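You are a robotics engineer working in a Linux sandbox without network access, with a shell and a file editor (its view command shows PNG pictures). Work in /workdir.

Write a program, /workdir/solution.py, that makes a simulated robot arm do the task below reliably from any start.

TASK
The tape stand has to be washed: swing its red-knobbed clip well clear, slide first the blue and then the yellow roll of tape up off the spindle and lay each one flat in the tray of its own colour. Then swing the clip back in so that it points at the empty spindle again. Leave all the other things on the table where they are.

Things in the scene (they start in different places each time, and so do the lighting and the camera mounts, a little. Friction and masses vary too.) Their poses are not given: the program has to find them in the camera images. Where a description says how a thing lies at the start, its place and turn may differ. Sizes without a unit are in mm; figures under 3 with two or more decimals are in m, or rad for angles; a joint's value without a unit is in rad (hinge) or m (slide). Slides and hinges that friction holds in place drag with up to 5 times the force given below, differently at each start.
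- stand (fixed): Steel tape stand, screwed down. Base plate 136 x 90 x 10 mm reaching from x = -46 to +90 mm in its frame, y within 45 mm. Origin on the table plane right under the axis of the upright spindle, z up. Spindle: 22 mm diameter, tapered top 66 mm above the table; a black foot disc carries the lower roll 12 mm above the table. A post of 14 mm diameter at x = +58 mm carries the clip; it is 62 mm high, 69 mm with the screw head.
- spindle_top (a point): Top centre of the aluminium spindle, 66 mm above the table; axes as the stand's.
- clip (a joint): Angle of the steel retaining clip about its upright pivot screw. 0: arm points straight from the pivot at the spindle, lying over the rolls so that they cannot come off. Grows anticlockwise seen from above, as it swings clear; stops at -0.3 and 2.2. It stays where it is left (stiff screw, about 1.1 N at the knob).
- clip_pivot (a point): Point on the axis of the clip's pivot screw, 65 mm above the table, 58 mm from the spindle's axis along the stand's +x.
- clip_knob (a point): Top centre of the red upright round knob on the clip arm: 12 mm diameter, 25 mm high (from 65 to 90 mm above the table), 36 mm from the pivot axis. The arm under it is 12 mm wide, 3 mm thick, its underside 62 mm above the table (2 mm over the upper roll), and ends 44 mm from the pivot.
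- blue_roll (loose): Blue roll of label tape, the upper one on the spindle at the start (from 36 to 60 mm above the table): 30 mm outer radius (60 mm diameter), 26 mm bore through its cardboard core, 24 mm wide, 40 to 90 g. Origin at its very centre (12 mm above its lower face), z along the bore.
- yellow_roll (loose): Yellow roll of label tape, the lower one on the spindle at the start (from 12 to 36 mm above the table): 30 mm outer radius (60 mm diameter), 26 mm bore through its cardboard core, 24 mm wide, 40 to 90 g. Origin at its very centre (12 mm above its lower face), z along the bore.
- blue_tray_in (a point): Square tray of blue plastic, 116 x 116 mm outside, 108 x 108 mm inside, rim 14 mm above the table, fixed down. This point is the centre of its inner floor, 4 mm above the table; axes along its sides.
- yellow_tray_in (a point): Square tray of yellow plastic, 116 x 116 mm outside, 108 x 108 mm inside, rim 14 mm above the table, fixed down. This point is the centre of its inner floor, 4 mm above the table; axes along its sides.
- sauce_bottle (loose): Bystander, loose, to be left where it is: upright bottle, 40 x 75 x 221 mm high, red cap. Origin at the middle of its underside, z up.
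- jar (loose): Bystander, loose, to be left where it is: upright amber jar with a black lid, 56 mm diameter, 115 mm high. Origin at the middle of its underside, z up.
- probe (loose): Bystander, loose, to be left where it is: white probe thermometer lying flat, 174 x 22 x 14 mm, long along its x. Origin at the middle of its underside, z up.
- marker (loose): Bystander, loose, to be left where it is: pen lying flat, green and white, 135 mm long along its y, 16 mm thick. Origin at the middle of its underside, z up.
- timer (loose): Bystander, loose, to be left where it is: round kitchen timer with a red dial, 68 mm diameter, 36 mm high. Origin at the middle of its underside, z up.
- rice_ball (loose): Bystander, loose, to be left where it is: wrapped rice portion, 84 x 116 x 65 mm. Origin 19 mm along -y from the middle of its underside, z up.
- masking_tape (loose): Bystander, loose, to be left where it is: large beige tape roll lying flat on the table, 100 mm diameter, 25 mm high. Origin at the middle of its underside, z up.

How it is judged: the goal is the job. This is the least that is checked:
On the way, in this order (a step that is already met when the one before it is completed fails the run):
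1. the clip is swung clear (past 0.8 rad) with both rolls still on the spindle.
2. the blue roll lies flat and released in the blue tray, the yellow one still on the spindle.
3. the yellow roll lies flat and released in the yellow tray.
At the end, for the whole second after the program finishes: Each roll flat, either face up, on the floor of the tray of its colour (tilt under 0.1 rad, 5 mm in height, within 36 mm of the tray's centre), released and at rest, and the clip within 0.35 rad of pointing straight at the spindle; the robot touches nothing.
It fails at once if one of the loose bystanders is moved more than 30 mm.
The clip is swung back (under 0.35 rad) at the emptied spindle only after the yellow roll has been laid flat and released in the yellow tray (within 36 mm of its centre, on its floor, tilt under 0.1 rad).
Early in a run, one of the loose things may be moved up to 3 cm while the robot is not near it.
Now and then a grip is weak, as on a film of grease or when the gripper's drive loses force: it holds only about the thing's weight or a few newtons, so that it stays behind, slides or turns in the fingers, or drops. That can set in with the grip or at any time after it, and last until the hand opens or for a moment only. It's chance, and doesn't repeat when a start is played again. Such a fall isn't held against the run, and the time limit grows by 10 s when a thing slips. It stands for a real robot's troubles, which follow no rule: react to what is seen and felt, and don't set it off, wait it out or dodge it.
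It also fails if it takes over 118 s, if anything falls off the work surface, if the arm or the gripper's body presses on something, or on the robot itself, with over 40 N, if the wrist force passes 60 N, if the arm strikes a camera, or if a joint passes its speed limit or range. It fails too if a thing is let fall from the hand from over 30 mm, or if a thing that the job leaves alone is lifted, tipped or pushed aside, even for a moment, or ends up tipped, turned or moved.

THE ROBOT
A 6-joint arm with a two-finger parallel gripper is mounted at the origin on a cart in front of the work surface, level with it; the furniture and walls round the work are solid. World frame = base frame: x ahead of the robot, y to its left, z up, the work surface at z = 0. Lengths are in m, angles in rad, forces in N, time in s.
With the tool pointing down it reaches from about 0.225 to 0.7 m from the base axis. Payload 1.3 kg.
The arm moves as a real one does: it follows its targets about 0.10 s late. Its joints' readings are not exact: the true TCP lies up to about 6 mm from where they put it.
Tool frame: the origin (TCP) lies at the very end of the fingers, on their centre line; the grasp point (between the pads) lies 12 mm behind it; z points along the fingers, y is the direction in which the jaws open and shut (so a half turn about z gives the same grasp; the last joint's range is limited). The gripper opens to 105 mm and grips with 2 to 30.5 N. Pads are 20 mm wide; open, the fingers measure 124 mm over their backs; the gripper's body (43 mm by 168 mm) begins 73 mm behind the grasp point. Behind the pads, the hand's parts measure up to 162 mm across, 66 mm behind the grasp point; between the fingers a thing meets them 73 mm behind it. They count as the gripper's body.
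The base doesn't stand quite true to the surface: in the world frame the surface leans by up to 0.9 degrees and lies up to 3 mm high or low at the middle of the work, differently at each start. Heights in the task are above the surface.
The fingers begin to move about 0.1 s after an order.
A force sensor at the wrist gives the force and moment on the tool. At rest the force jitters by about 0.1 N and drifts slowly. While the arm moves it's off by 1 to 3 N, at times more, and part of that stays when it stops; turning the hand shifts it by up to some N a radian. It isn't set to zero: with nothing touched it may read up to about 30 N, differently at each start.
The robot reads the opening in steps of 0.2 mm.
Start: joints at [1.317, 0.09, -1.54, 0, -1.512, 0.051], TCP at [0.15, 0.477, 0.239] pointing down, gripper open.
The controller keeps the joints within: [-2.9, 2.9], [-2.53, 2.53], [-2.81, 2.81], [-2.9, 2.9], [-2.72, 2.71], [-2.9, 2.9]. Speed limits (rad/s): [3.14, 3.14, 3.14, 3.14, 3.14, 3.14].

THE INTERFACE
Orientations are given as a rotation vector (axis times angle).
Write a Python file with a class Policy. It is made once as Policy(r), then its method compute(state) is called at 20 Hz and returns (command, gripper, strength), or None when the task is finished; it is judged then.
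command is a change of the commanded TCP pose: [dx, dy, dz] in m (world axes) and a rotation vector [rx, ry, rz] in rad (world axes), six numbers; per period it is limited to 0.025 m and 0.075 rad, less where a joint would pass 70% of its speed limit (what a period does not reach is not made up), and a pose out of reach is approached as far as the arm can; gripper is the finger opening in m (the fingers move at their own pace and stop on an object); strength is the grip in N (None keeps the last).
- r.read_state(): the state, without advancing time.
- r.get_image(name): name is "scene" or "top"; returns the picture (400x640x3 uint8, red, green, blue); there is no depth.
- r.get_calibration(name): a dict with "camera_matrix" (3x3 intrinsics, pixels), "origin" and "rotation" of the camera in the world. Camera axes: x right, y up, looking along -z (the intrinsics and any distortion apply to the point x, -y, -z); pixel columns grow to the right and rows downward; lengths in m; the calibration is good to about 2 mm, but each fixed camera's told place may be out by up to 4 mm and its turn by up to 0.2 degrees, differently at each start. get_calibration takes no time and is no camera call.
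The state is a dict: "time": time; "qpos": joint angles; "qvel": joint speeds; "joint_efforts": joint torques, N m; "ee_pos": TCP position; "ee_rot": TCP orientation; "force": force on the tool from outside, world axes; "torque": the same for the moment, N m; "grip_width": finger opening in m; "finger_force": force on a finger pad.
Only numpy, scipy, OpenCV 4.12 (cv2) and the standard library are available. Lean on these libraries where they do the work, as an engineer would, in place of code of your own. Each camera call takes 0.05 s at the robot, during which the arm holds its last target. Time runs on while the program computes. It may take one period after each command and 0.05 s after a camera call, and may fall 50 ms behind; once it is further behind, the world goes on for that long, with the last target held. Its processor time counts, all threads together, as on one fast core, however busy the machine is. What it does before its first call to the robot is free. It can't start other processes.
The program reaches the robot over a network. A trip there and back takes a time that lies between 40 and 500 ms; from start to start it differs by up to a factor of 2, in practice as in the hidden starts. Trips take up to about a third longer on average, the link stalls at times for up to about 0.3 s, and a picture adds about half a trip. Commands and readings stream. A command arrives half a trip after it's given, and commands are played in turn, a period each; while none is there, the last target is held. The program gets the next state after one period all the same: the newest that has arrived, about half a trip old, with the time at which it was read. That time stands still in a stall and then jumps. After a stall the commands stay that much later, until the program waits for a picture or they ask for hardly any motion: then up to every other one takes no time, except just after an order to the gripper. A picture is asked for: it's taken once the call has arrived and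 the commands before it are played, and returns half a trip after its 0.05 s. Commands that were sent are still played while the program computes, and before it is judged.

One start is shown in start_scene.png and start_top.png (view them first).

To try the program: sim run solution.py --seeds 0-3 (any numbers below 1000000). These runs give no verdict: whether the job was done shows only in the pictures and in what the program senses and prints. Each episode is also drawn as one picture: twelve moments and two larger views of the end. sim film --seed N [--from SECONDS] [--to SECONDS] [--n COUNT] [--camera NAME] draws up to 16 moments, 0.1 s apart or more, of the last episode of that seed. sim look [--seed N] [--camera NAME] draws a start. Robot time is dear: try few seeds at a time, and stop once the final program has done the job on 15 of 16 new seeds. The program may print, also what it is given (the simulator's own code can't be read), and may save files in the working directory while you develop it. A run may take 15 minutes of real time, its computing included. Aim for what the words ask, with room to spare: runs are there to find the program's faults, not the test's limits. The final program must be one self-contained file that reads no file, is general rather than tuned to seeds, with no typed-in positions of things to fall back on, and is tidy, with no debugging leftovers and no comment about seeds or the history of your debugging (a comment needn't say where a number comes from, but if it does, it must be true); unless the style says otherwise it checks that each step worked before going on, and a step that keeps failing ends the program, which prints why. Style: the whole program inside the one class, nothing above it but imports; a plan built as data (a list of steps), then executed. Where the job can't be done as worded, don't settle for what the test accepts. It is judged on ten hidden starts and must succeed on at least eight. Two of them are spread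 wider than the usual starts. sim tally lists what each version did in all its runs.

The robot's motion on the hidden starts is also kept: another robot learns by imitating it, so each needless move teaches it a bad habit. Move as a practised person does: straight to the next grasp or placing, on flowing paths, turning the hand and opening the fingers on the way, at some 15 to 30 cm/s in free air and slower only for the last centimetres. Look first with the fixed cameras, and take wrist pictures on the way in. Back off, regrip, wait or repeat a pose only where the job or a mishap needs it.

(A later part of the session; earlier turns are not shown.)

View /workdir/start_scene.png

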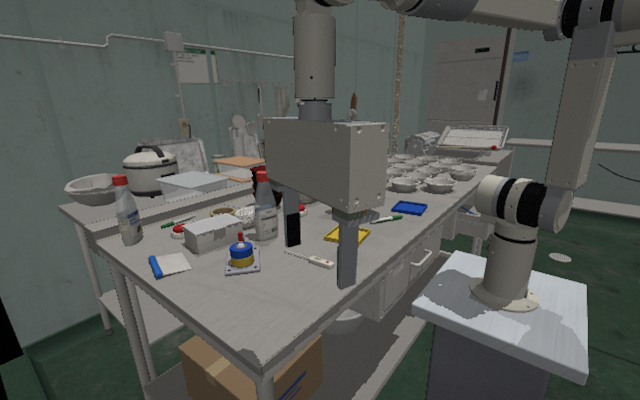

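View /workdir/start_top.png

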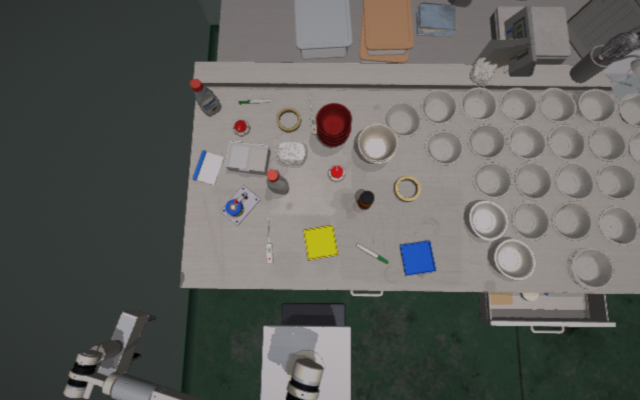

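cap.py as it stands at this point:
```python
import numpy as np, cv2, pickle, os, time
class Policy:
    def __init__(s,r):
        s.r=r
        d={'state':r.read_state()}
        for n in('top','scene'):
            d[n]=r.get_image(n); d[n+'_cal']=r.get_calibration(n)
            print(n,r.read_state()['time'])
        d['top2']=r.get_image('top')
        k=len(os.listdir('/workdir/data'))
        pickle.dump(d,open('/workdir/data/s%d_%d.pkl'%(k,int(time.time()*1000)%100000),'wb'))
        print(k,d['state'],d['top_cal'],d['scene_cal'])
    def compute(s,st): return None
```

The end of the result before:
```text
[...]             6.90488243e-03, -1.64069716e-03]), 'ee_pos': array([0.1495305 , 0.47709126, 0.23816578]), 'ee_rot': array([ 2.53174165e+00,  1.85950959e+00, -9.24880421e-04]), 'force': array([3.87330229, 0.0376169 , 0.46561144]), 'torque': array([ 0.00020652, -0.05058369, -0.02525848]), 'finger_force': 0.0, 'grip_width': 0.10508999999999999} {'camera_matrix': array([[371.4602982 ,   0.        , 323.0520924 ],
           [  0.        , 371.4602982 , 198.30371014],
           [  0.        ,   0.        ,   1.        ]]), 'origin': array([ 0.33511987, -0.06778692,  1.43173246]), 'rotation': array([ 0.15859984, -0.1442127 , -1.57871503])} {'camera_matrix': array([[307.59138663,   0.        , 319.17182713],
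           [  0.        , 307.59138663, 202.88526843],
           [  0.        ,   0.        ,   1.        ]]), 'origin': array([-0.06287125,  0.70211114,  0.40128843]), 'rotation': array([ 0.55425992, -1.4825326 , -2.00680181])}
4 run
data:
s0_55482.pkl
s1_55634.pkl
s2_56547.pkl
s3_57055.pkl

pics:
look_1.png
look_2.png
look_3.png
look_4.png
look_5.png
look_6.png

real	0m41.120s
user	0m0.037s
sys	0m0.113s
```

```bash
cd /workdir; cat > util.py <<'E'
import numpy as np, cv2, pickle, glob
from scipy.spatial.transform import Rotation as R
def load():
    return [pickle.load(open(f,'rb')) for f in sorted(glob.glob('data/s*.pkl'),key=lambda f:(int(f.split('/s')[1].split('_')[0]),f))]
def save(n,im): cv2.imwrite(n,im[...,::-1])
def grid(ims,c):
    ims=list(ims)
    while len(ims)%c: ims.append(np.zeros_like(ims[0]))
    return np.vstack([np.hstack(ims[i:i+c]) for i in range(0,len(ims),c)])
E
python3 -c "
from util import *
D=load()
save('v.png',grid([cv2.resize(d['top'][60:320,150:500],None,fx=2.6,fy=2.6,interpolation=cv2.INTER_CUBIC) for d in D],2))
save('w.png',grid([cv2.resize(d['scene'][120:340,110:460],None,fx=2.6,fy=2.6,interpolation=cv2.INTER_CUBIC) for d in D],2))
print([np.std(d['top'].astype(float)-d['top2']) for d in D])
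"
```

View /workdir/v.png

View /workdir/w.png

```text
[np.float64(0.8357622883850193), np.float64(0.844369790622552), np.float64(0.8349649755466033), np.float64(0.819952557125359)]
```

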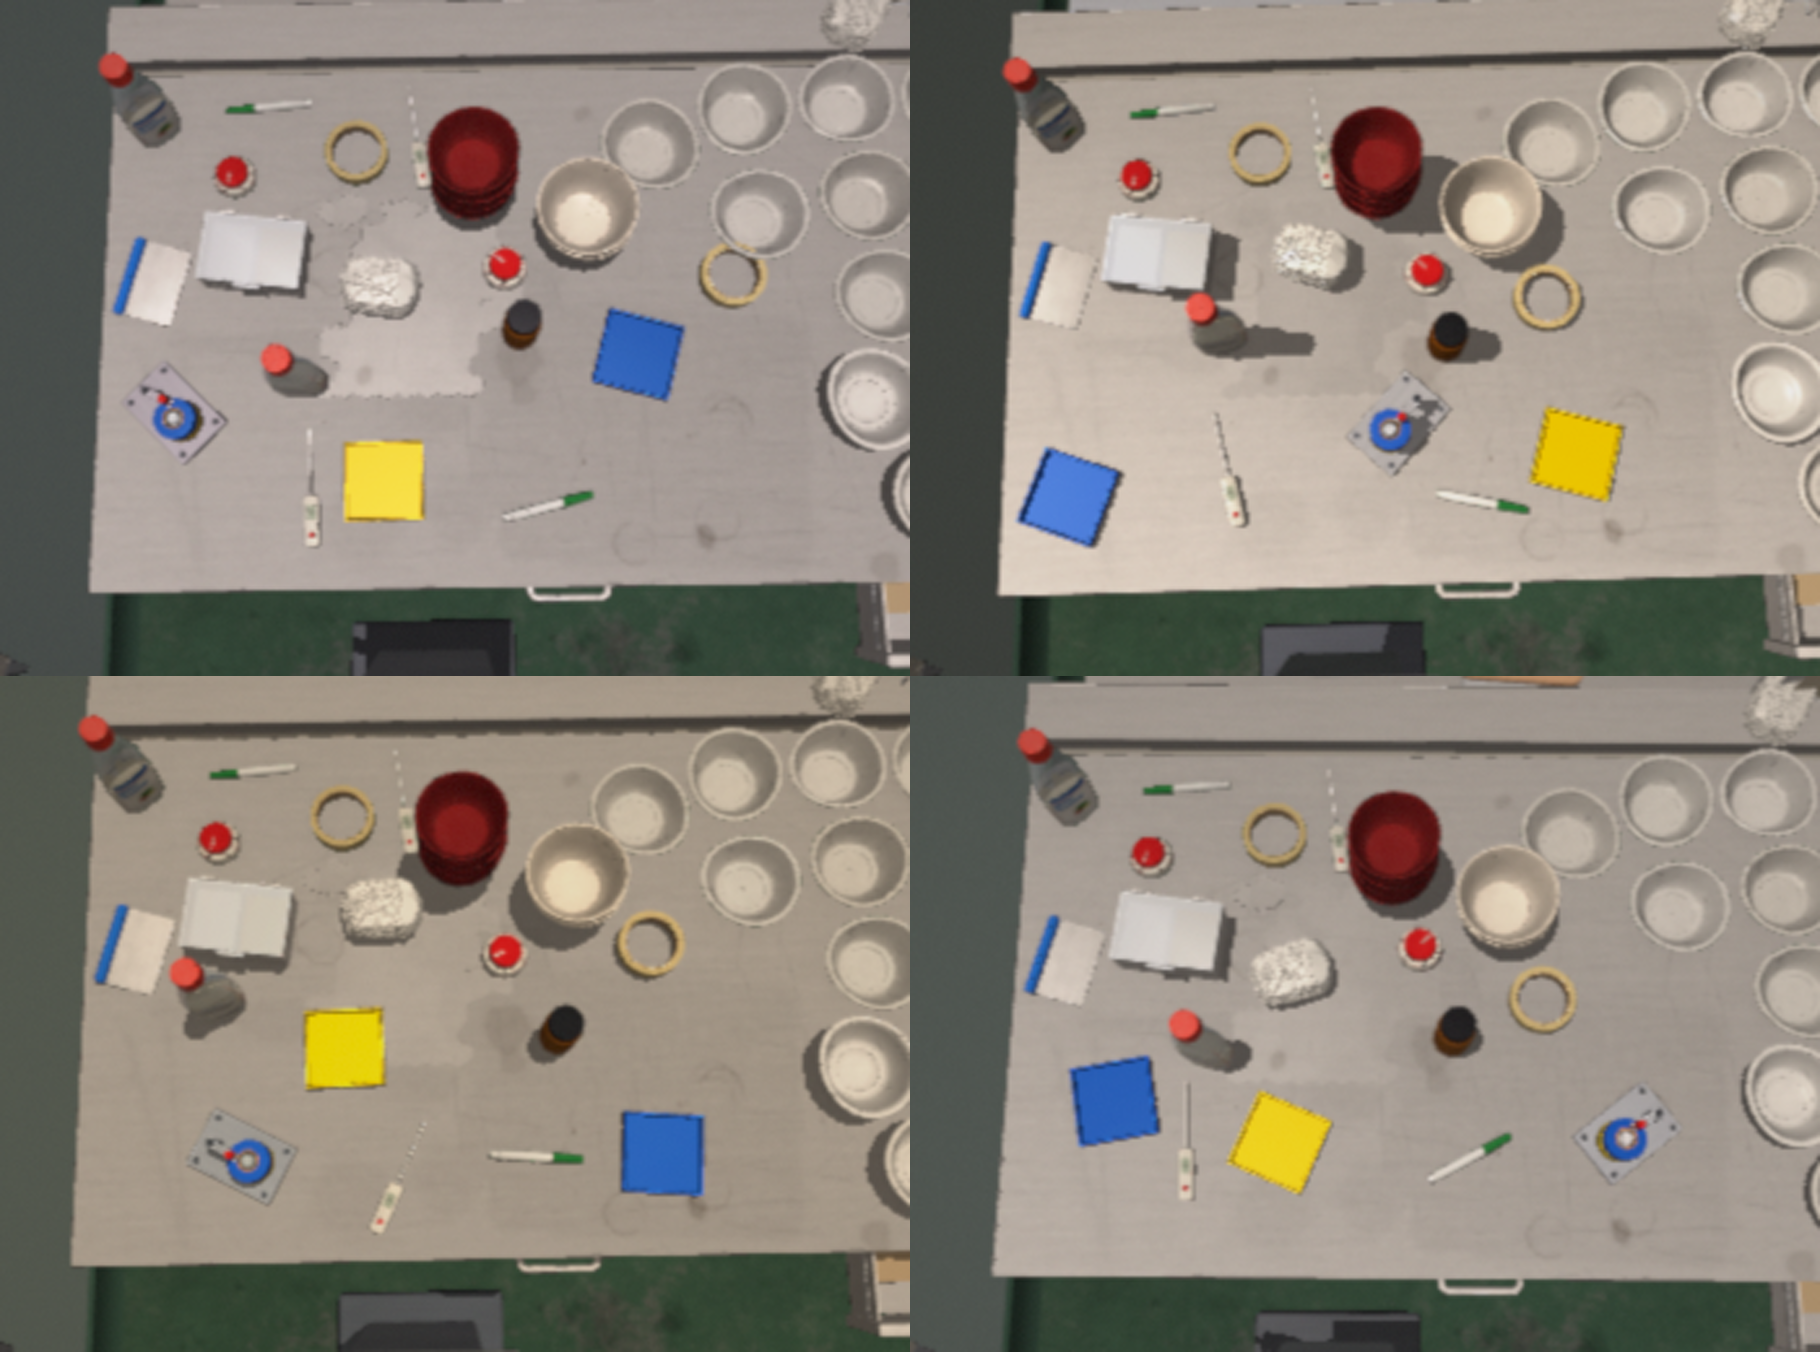

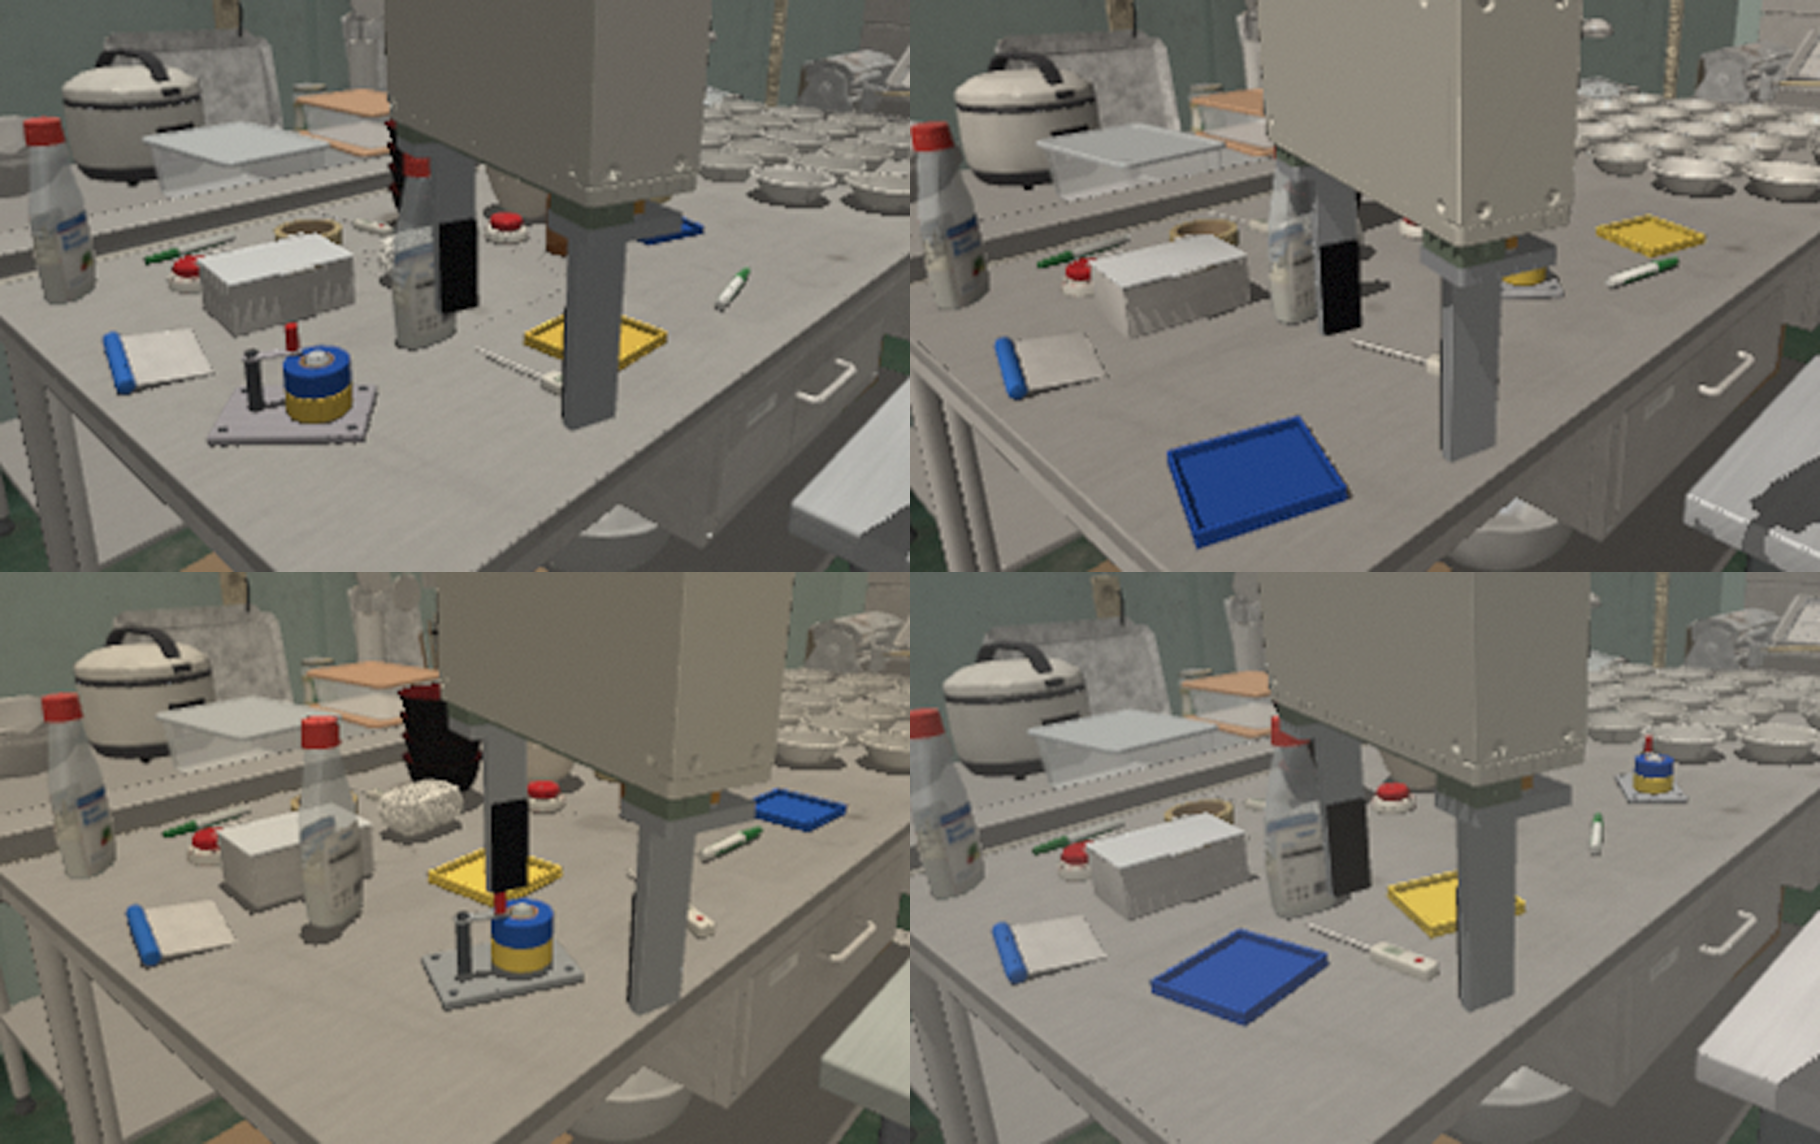

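```bash
cd /workdir; sed -i "/top2/d; s/print(k,.*/print(k)/" cap.py; sim run cap.py --seeds 4-19 | grep -v peaks | tr '\n' ' '; python3 -c "
from util import *
D=load()
save('v.png',grid([cv2.resize(d['top'][110:310,170:490],None,fx=1.5,fy=1.5,interpolation=cv2.INTER_CUBIC) for d in D],4))
"
```

View /workdir/v.png

```text
seed 4: ran (2.11 s)   printed:     top 0.3083     scene 0.6667     4 seed 5: ran (2.38 s)   printed:     top 0.45     scene 0.9333     5 seed 6: ran (1.96 s)   printed:     top 0.2417     scene 0.5583     6 seed 7: ran (2.02 s)   printed:     top 0.2417     scene 0.6167     7 seed 8: ran (1.86 s)   printed:     top 0.2167     scene 0.475     11 seed 9: ran (2.18 s)   printed:     top 0.3     scene 0.725     10 seed 10: ran (2.02 s)   printed:     top 0.2667     scene 0.625     8 seed 11: ran (2.02 s)   printed:     top 0.275     scene 0.625     9 seed 12: ran (2.13 s)   printed:     top 0.275     scene 0.7167     12 seed 13: ran (2.06 s)   printed:     top 0.2417     scene 0.65     13 seed 14: ran (2.21 s)   printed:     top 0.3333     scene 0.775     14 seed 15: ran (2.15 s)   printed:     top 0.3     scene 0.7333     15 seed 16: ran (2.18 s)   printed:     top 0.3333     scene 0.7417     16 seed 17: ran (1.83 s)   printed:     top 0.2083     scene 0.4667     17 seed 18: ran (1.98 s)   printed:     top 0.2333     scene 0.5917     18 seed 19: ran (2.08 s)   printed:     top 0.3083     scene 0.6583     19 16 run
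```

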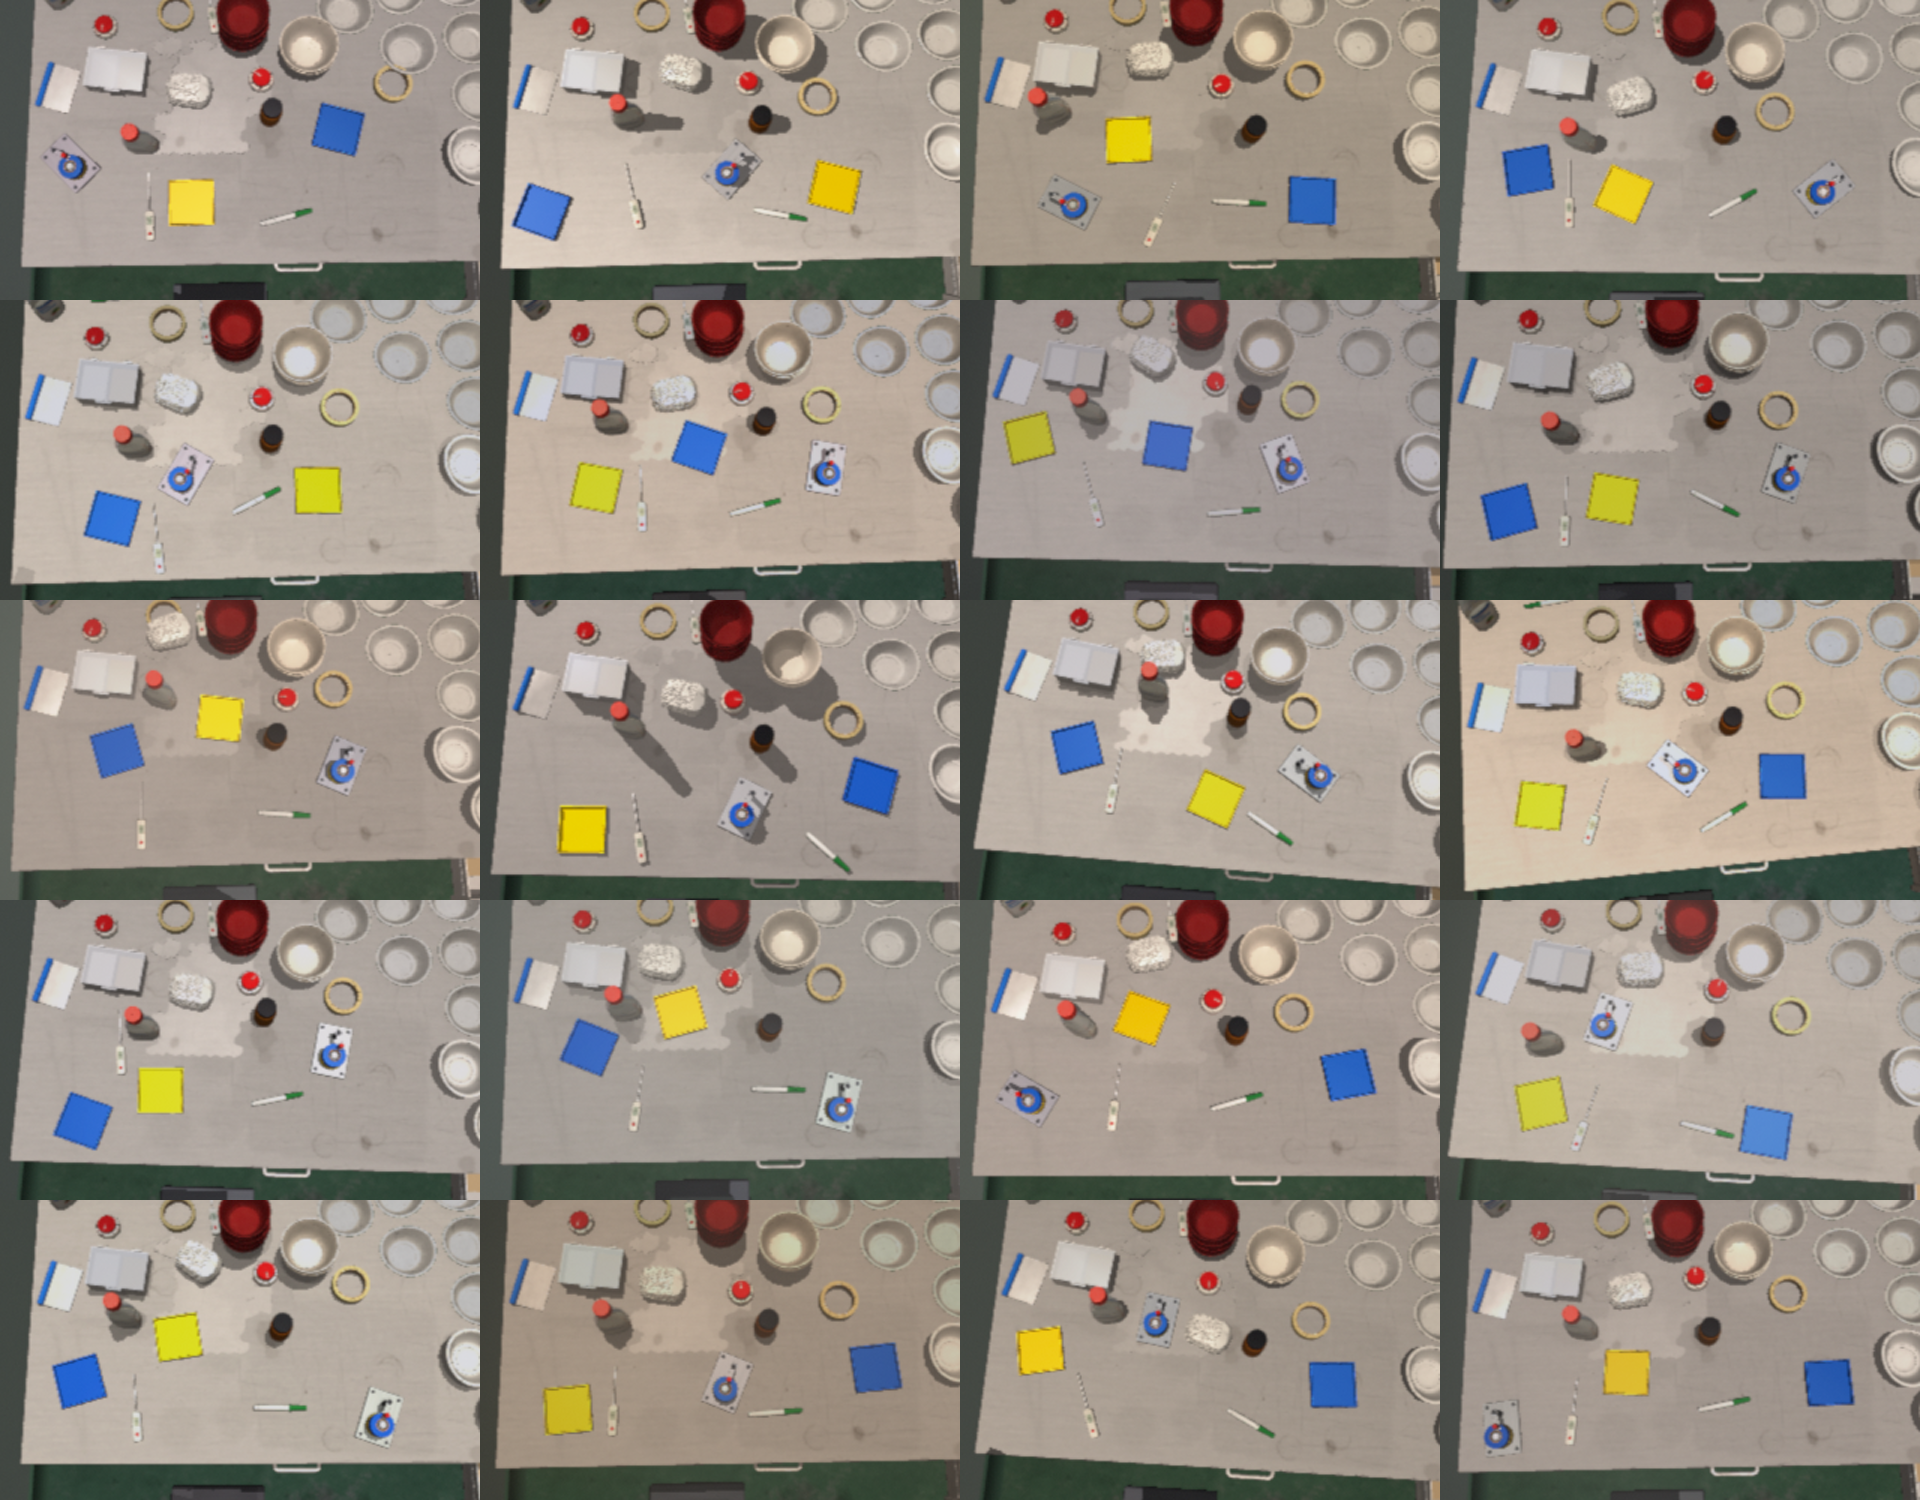

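```bash
cd /workdir; cat >> util.py <<'E'
def proj(cal,P):
    q=R.from_rotvec(cal['rotation']).inv().apply(np.reshape(P,(-1,3))-cal['origin'])*[1,-1,-1]
    u=q@cal['camera_matrix'].T
    return (u[:,:2]/u[:,2:]).reshape(np.shape(P)[:-1]+(2,))
def back(cal,uv,z):
    d=R.from_rotvec(cal['rotation']).apply(np.linalg.solve(cal['camera_matrix'],[uv[0],uv[1],1])*[1,-1,-1])
    return cal['origin']+d*(z-cal['origin'][2])/d[2]
def zoom(im,c,h,f):
    M=np.array([[1/f,0,c[0]-h],[0,1/f,c[1]-h]])
    return cv2.warpAffine(im,M,(int(2*h*f),)*2,flags=cv2.INTER_CUBIC|cv2.WARP_INVERSE_MAP)
E
cat > a.py <<'E'
from util import *
D=load();A=[];B=[]
for d in D:
    h=cv2.cvtColor(d['top'],cv2.COLOR_RGB2HSV)
    m=cv2.inRange(h,(100,100,60),(125,255,255))
    n,l,st,c=cv2.connectedComponentsWithStats(m)
    for i in range(1,n):
        if 100<st[i,4]<330 and abs(st[i,2]-st[i,3])<5:
            p=back(d['top_cal'],c[i],.06);print(p.round(3),st[i],np.hypot(*p[:2]).round(3))
            A.append(zoom(d['top'],c[i],32,6));B.append(zoom(d['scene'],proj(d['scene_cal'],p-[0,0,.02]),32,6))
save('v.png',grid(A,5));save('w.png',grid(B,5))
E
python3 a.py
```

View /workdir/v.png

View /workdir/w.png

```text
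[0.521 0.338 0.06 ] [209 213  17  16 129] 0.621
[ 0.5   -0.097  0.06 ] [327 217  16  16 123] 0.509
[0.419 0.217 0.06 ] [237 238  17  17 139] 0.472
[ 0.474 -0.415  0.06 ] [417 230  16  16 130] 0.63
[0.514 0.059 0.06 ] [282 221  16  17 134] 0.518
[ 0.497 -0.349  0.06 ] [394 218  16  15 124] 0.607
[ 0.513 -0.32   0.06 ] [383 215  15  15 112] 0.605
[ 0.481 -0.363  0.06 ] [393 221  17  16 144] 0.602
[ 0.502 -0.355  0.06 ] [390 216  16  16 116] 0.615
[ 0.42  -0.133  0.06 ] [336 245  17  17 136] 0.441
[ 0.528 -0.374  0.06 ] [402 220  17  15 128] 0.647
[ 0.515 -0.097  0.06 ] [326 216  15  16 112] 0.524
[ 0.559 -0.325  0.06 ] [385 206  15  16 124] 0.647
[ 0.4   -0.361  0.06 ] [402 242  17  16 134] 0.539
[0.455 0.333 0.06 ] [208 235  16  17 141] 0.564
[0.615 0.118 0.06 ] [271 186  15  15 111] 0.627
[ 0.368 -0.425  0.06 ] [416 252  17  16 138] 0.562
[ 0.452 -0.088  0.06 ] [326 228  15  16 110] 0.461
[0.626 0.044 0.06 ] [293 185  15  15 122] 0.628
[0.363 0.368 0.06 ] [200 260  16  15 119] 0.517
```

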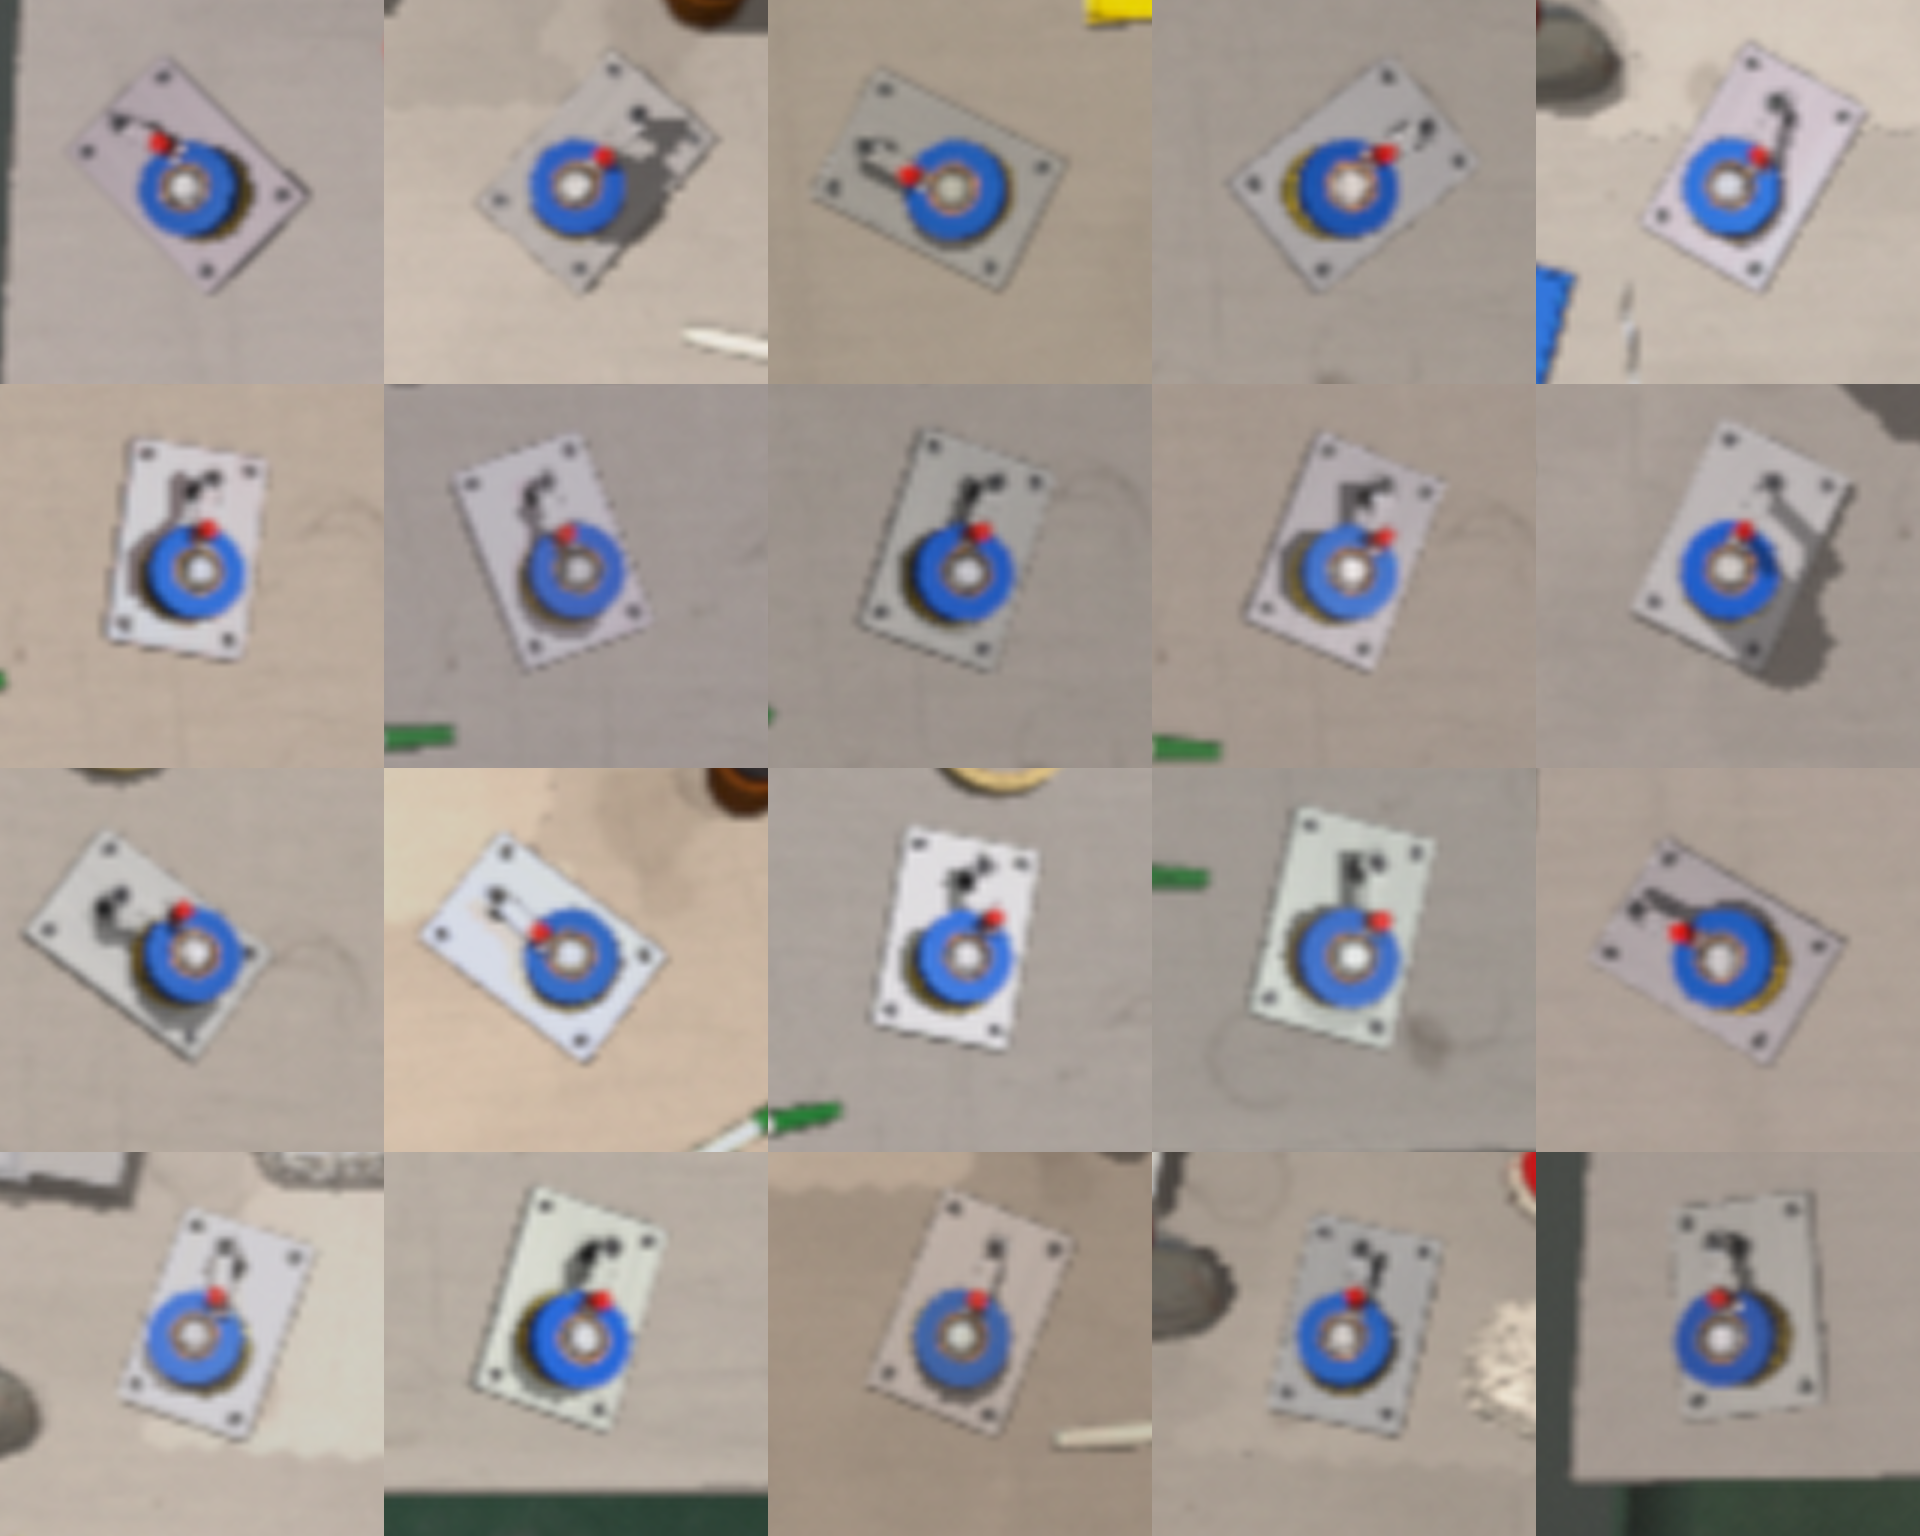

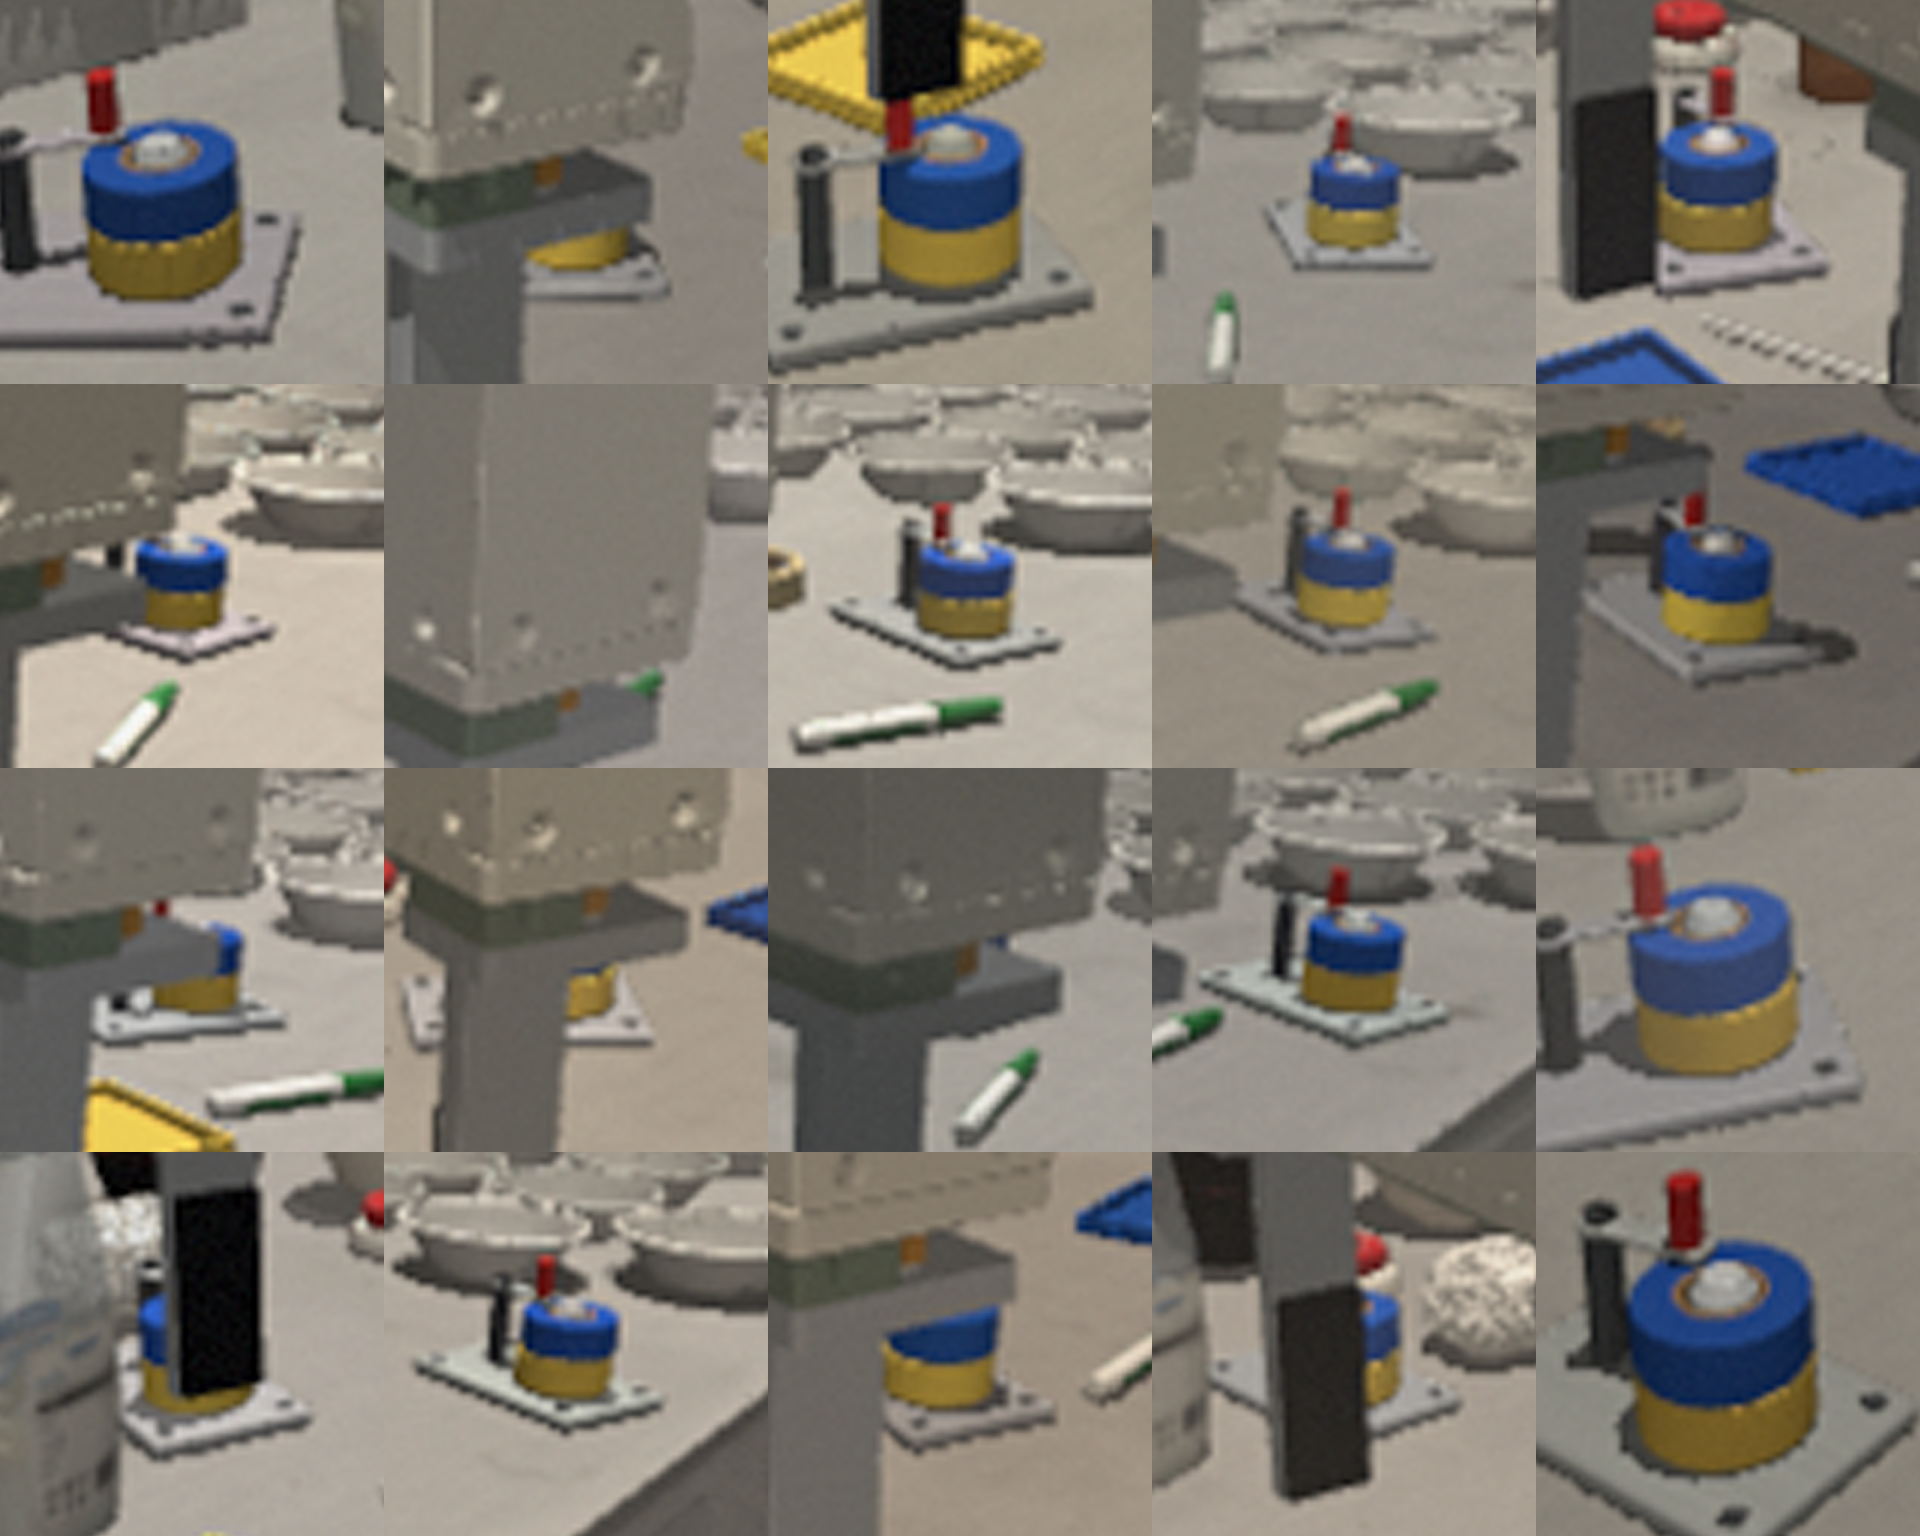

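```bash
cd /workdir; cat > b.py <<'E'
from util import *
from scipy import ndimage, optimize
np.set_printoptions(precision=1,suppress=True,linewidth=200)
D=load();S=[]
def peak(sc,uv,rad=2.2):
    yy,xx=np.mgrid[int(uv[1])-5:int(uv[1])+7,int(uv[0])-5:int(uv[0])+7]
    p=sc[yy,xx]
    for _ in range(6):
        w=np.maximum(p,0)*np.exp(-((xx-uv[0])**2+(yy-uv[1])**2)/(2*(rad*.7)**2))
        uv=np.array([(w*xx).sum(),(w*yy).sum()])/w.sum()
    return uv
for d in D:
    im=d['top'];cal=d['top_cal'];f=im.astype(np.float32)
    h=cv2.cvtColor(im,cv2.COLOR_RGB2HSV)
    m=cv2.inRange(h,(100,100,60),(125,255,255))
    n,l,st,c=cv2.connectedComponentsWithStats(m)
    i=[i for i in range(1,n) if 100<st[i,4]<330 and abs(st[i,2]-st[i,3])<5][0]
    white=f.min(2); sp=back(cal,peak(white-np.median(white[l==i])-40,c[i]),.064)
    red=f[...,0]-f[...,1:].max(2)-40
    w=np.zeros_like(red);u,v=c[i].astype(int);w[v-11:v+12,u-11:u+12]=red[v-11:v+12,u-11:u+12]
    kn=back(cal,peak(red,np.array(np.unravel_index(w.argmax(),w.shape))[::-1]*1.),.086)
    g=f.mean(2);cl=cv2.morphologyEx(g,cv2.MORPH_CLOSE,np.ones((5,5)));dark=(cl-g)/cl
    P=np.array([[-.036,.035,.011],[-.036,-.035,.011],[.08,.035,.011],[.08,-.035,.011],[.058,0,.069]])
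    pts=lambda a:R.from_euler('z',a).apply(P)+[sp[0],sp[1],0]
    A=np.arange(-3.14,3.14,.02);sc=[ndimage.map_coordinates(dark,proj(cal,pts(a)).T[::-1],order=1).sum() for a in A]
    a=A[np.argmax(sc)]
    Q=np.array([back(cal,peak(dark-.05,uv,1.8),p[2]) for uv,p in zip(proj(cal,pts(a)),P)]+[kn])
    L=R.from_euler('z',-a).apply(Q-sp)[:,:2]*1000;S.append(L)
    print(round(a,2),round(max(sc),2),L.ravel())
    red=cv2.inRange(h,(0,110,90),(8,255,255))|cv2.inRange(h,(170,110,90),(180,255,255))
    n,l,st,c=cv2.connectedComponentsWithStats(red)
    for i in range(1,n):
        if 30<st[i,4]<300:
            mm=(l==i).astype('u1');core=cv2.erode(mm,np.ones((3,3)))>0
            ring=(cv2.dilate(mm,np.ones((5,5)))-cv2.dilate(mm,np.ones((3,3))))>0
            p=back(cal,c[i],.215)
            if p[0]<.78 and core.any():print('       ',(p*1000),st[i,4],np.median(f[core],0),np.percentile(g[ring],[10,50,90]))
print(np.median(S,0),np.std(S,0))
E
python3 b.py
```

```text
0.8 1.64 [-33.5  33.  -33.4 -35.3  79.   33.4  79.  -34.6  57.7  -0.8  24.3 -10.5]
        [ 700.5 -130.6  215. ] 118 [208.   29.   31.5] [142.7 158.2 177.3]
        [577.1 165.8 215. ] 115 [230.  91.  80.] [ 98.1 156.7 160.2]
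-0.74 1.43 [-33.1  34.6 -32.7 -34.9  79.3  33.7  76.6 -25.1  59.5  -2.9  23.5  -3.6]
        [ 693.5 -151.7  215. ] 123 [208.  29.  29.] [ 89.5 163.7 190.9]
        [652.5 147.4 215. ] 113 [231.  90.  76.] [ 74.4 102.  181. ]
1.12 1.47 [-32.9  36.8 -35.1 -33.   78.3  33.6  76.9 -34.9  57.2  -0.3  22.8   2.2]
        [ 676.1 -135.4  215. ] 130 [207.  28.  27.] [126.5 148.2 164.4]
        [653.5 271.7 215. ] 131 [222.  82.  66.] [ 81.5 117.  152.9]
-0.9 1.52 [-32.2  33.6 -33.6 -33.3  78.9  32.6  78.5 -35.3  58.2  -1.9  23.9   4.1]
        [ 714.5 -123.1  215. ] 117 [196.  28.  30.] [141.3 155.2 175.7]
        [605.5 177.6 215. ] 120 [225.5  88.   75. ] [102.7 155.5 160.3]
-0.56 1.5 [-34.1  32.6 -33.3 -34.9  77.7  34.4  77.7 -33.7  58.1  -2.8  24.2 -10.1]
        [ 679.6 -140.   215. ] 119 [213.  33.  33.] [158.5 170.5 187.3]
        [602.6 169.8 215. ] 114 [213. 102.  87.] [ 98.  172.8 181.7]
-0.2 1.37 [-34.   35.8 -33.  -31.4  78.8  35.4  77.8 -32.2  56.4   2.9  22.8   3.3]
        [ 676.8 -138.4  215. ] 115 [209.  31.  32.] [143.  163.3 181.9]
        [649.9 185.3 215. ] 120 [208.   98.   80.5] [ 84.  121.7 175.6]
0.36 1.43 [-34.   34.  -34.  -33.6  78.2  35.   77.8 -32.9  57.2   5.5  22.8   4.5]
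        [ 695.9 -122.6  215. ] 109 [188.  53.  54.] [140.9 153.3 171.3]
        [651.4 188.  215. ] 102 [187.  96.  87.] [ 86.2 104.5 153.5]
-0.36 1.48 [-32.8  34.6 -33.6 -32.8  79.4  36.3  79.1 -33.1  56.3   3.2  23.    4. ]
        [ 681.1 -155.4  215. ] 122 [197.  25.  27.] [128.1 143.7 161.2]
        [603.3 184.  215. ] 110 [199.  85.  73.] [ 64.  147.8 152. ]
-0.42 1.29 [-34.2  34.6 -35.3 -32.2  77.7  33.9  76.3 -34.4  55.6   3.1  23.5  -7.9]
        [710.4  93.  215. ] 107 [225.  94.  81.] [114.9 151.2 157.2]
        [ 660.1 -209.6  215. ] 123 [208.  46.  43.] [143.4 156.5 181.5]
-0.44 1.36 [-34.3  31.2 -33.5 -35.8  77.8  32.9  78.7 -35.   56.4  -2.2  22.2   2. ]
        [ 667.8 -105.   215. ] 123 [198.  28.  29.] [ 94.  121.  173.7]
        [635.7 146.9 215. ] 131 [222.  84.  72.] [ 82.2  96.8 110.6]
1.0 1.47 [-34.1  34.5 -33.8 -32.1  77.1  33.2  76.1 -34.2  59.3   5.4  23.8 -11.2]
        [720.9  61.  215. ] 107 [222. 102.  88.] [ 88.2 140.7 200.4]
        [ 715.9 -132.5  215. ] 117 [222.  32.  33.] [107.1 153.3 176.5]
0.8 1.64 [-35.4  33.1 -33.6 -35.1  77.1  34.9  77.6 -32.6  57.3   1.4  21.8   4. ]
        [ 675.3 -130.4  215. ] 115 [216.  32.  30.] [151.2 170.3 185. ]
        [593.5 149.2 215. ] 123 [215. 102.  82.] [ 97.6 179.  186. ]
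-0.18 1.69 [-34.3  34.2 -33.6 -34.9  78.6  34.8  79.3 -34.   56.3   1.6  23.3  -9.1]
        [ 704.  -106.4  215. ] 114 [222.  30.  32.] [151.6 174.7 187.4]
        [614.9 156.3 215. ] 110 [223.  94.  82.] [ 97.3 163.2 168.4]
-0.26 1.48 [-33.3  35.1 -35.2 -32.9  78.2  32.9  76.9 -35.5  57.8  -0.8  22.8  -6.7]
        [ 693.3 -100.3  215. ] 119 [204.   52.   48.5] [139.4 156.5 176.3]
        [661.3 158.9 215. ] 113 [223.  95.  85.] [103.  119.2 200.7]
1.04 1.49 [-32.5  32.4 -32.  -35.7  78.4  34.3  80.1 -34.   58.9  -1.3  24.1  -2.7]
        [ 667.6 -104.8  215. ] 123 [208.  29.  30.] [139.7 154.3 191.2]
        [641.2 220.  215. ] 129 [227.  87.  73.] [111.2 134.  159.2]
-0.26 1.41 [-33.3  35.5 -35.2 -33.   77.5  33.6  77.2 -34.4  56.8  -1.8  23.2  -9.3]
        [ 683.8 -154.   215. ] 115 [209.  61.  59.] [123.4 162.7 180.6]
        [563.7 250.  215. ] 112 [209. 109.  94.] [105.8 173.  177.6]
-0.34 1.73 [-34.4  33.6 -34.  -34.4  78.3  34.3  78.2 -34.   56.7   4.3  22.6   2.5]
        [ 717.8 -136.8  215. ] 114 [220.  32.  32.] [127.8 168.7 178.3]
        [648.4 214.2 215. ] 111 [220.  98.  83.] [ 75.3 113.5 177.3]
-0.4 1.49 [-34.3  33.8 -35.5 -33.4  77.7  34.   76.4 -34.2  55.8  -0.8  22.1  -2. ]
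        [ 662.2 -126.8  215. ] 123 [203.  48.  43.] [130.9 144.5 160.4]
        [625.6 181.3 215. ] 122 [204.  90.  74.] [ 91.  110.8 147. ]
-0.14 1.44 [-31.8  34.4 -32.9 -33.5  79.8  33.3  79.4 -34.5  57.4  -1.9  23.3  -4.9]
        [701.1 -83.5 215. ] 117 [195.  27.  28.] [144.9 151.7 175.4]
        [651.2 167.5 215. ] 117 [220.  83.  70.] [ 91.2 119.3 197.5]
0.12 1.48 [-32.6  35.3 -33.3 -33.8  79.4  34.2  79.1 -34.3  58.1  -5.8  23.1  -6.4]
        [ 716.3 -122.5  215. ] 116 [201.  36.  36.] [139.7 151.5 174.3]
        [631.4 162.8 215. ] 107 [220.  92.  81.] [103.3 148.5 153.7]
[[-33.7  34.3]
 [-33.6 -33.6]
 [ 78.3  34. ]
 [ 77.8 -34.2]
 [ 57.3  -0.8]
 [ 23.1  -3.2]] [[0.9 1.3]
 [0.9 1.2]
 [0.8 0.9]
 [1.1 2.1]
 [1.1 3. ]
 [0.7 5.6]]
```

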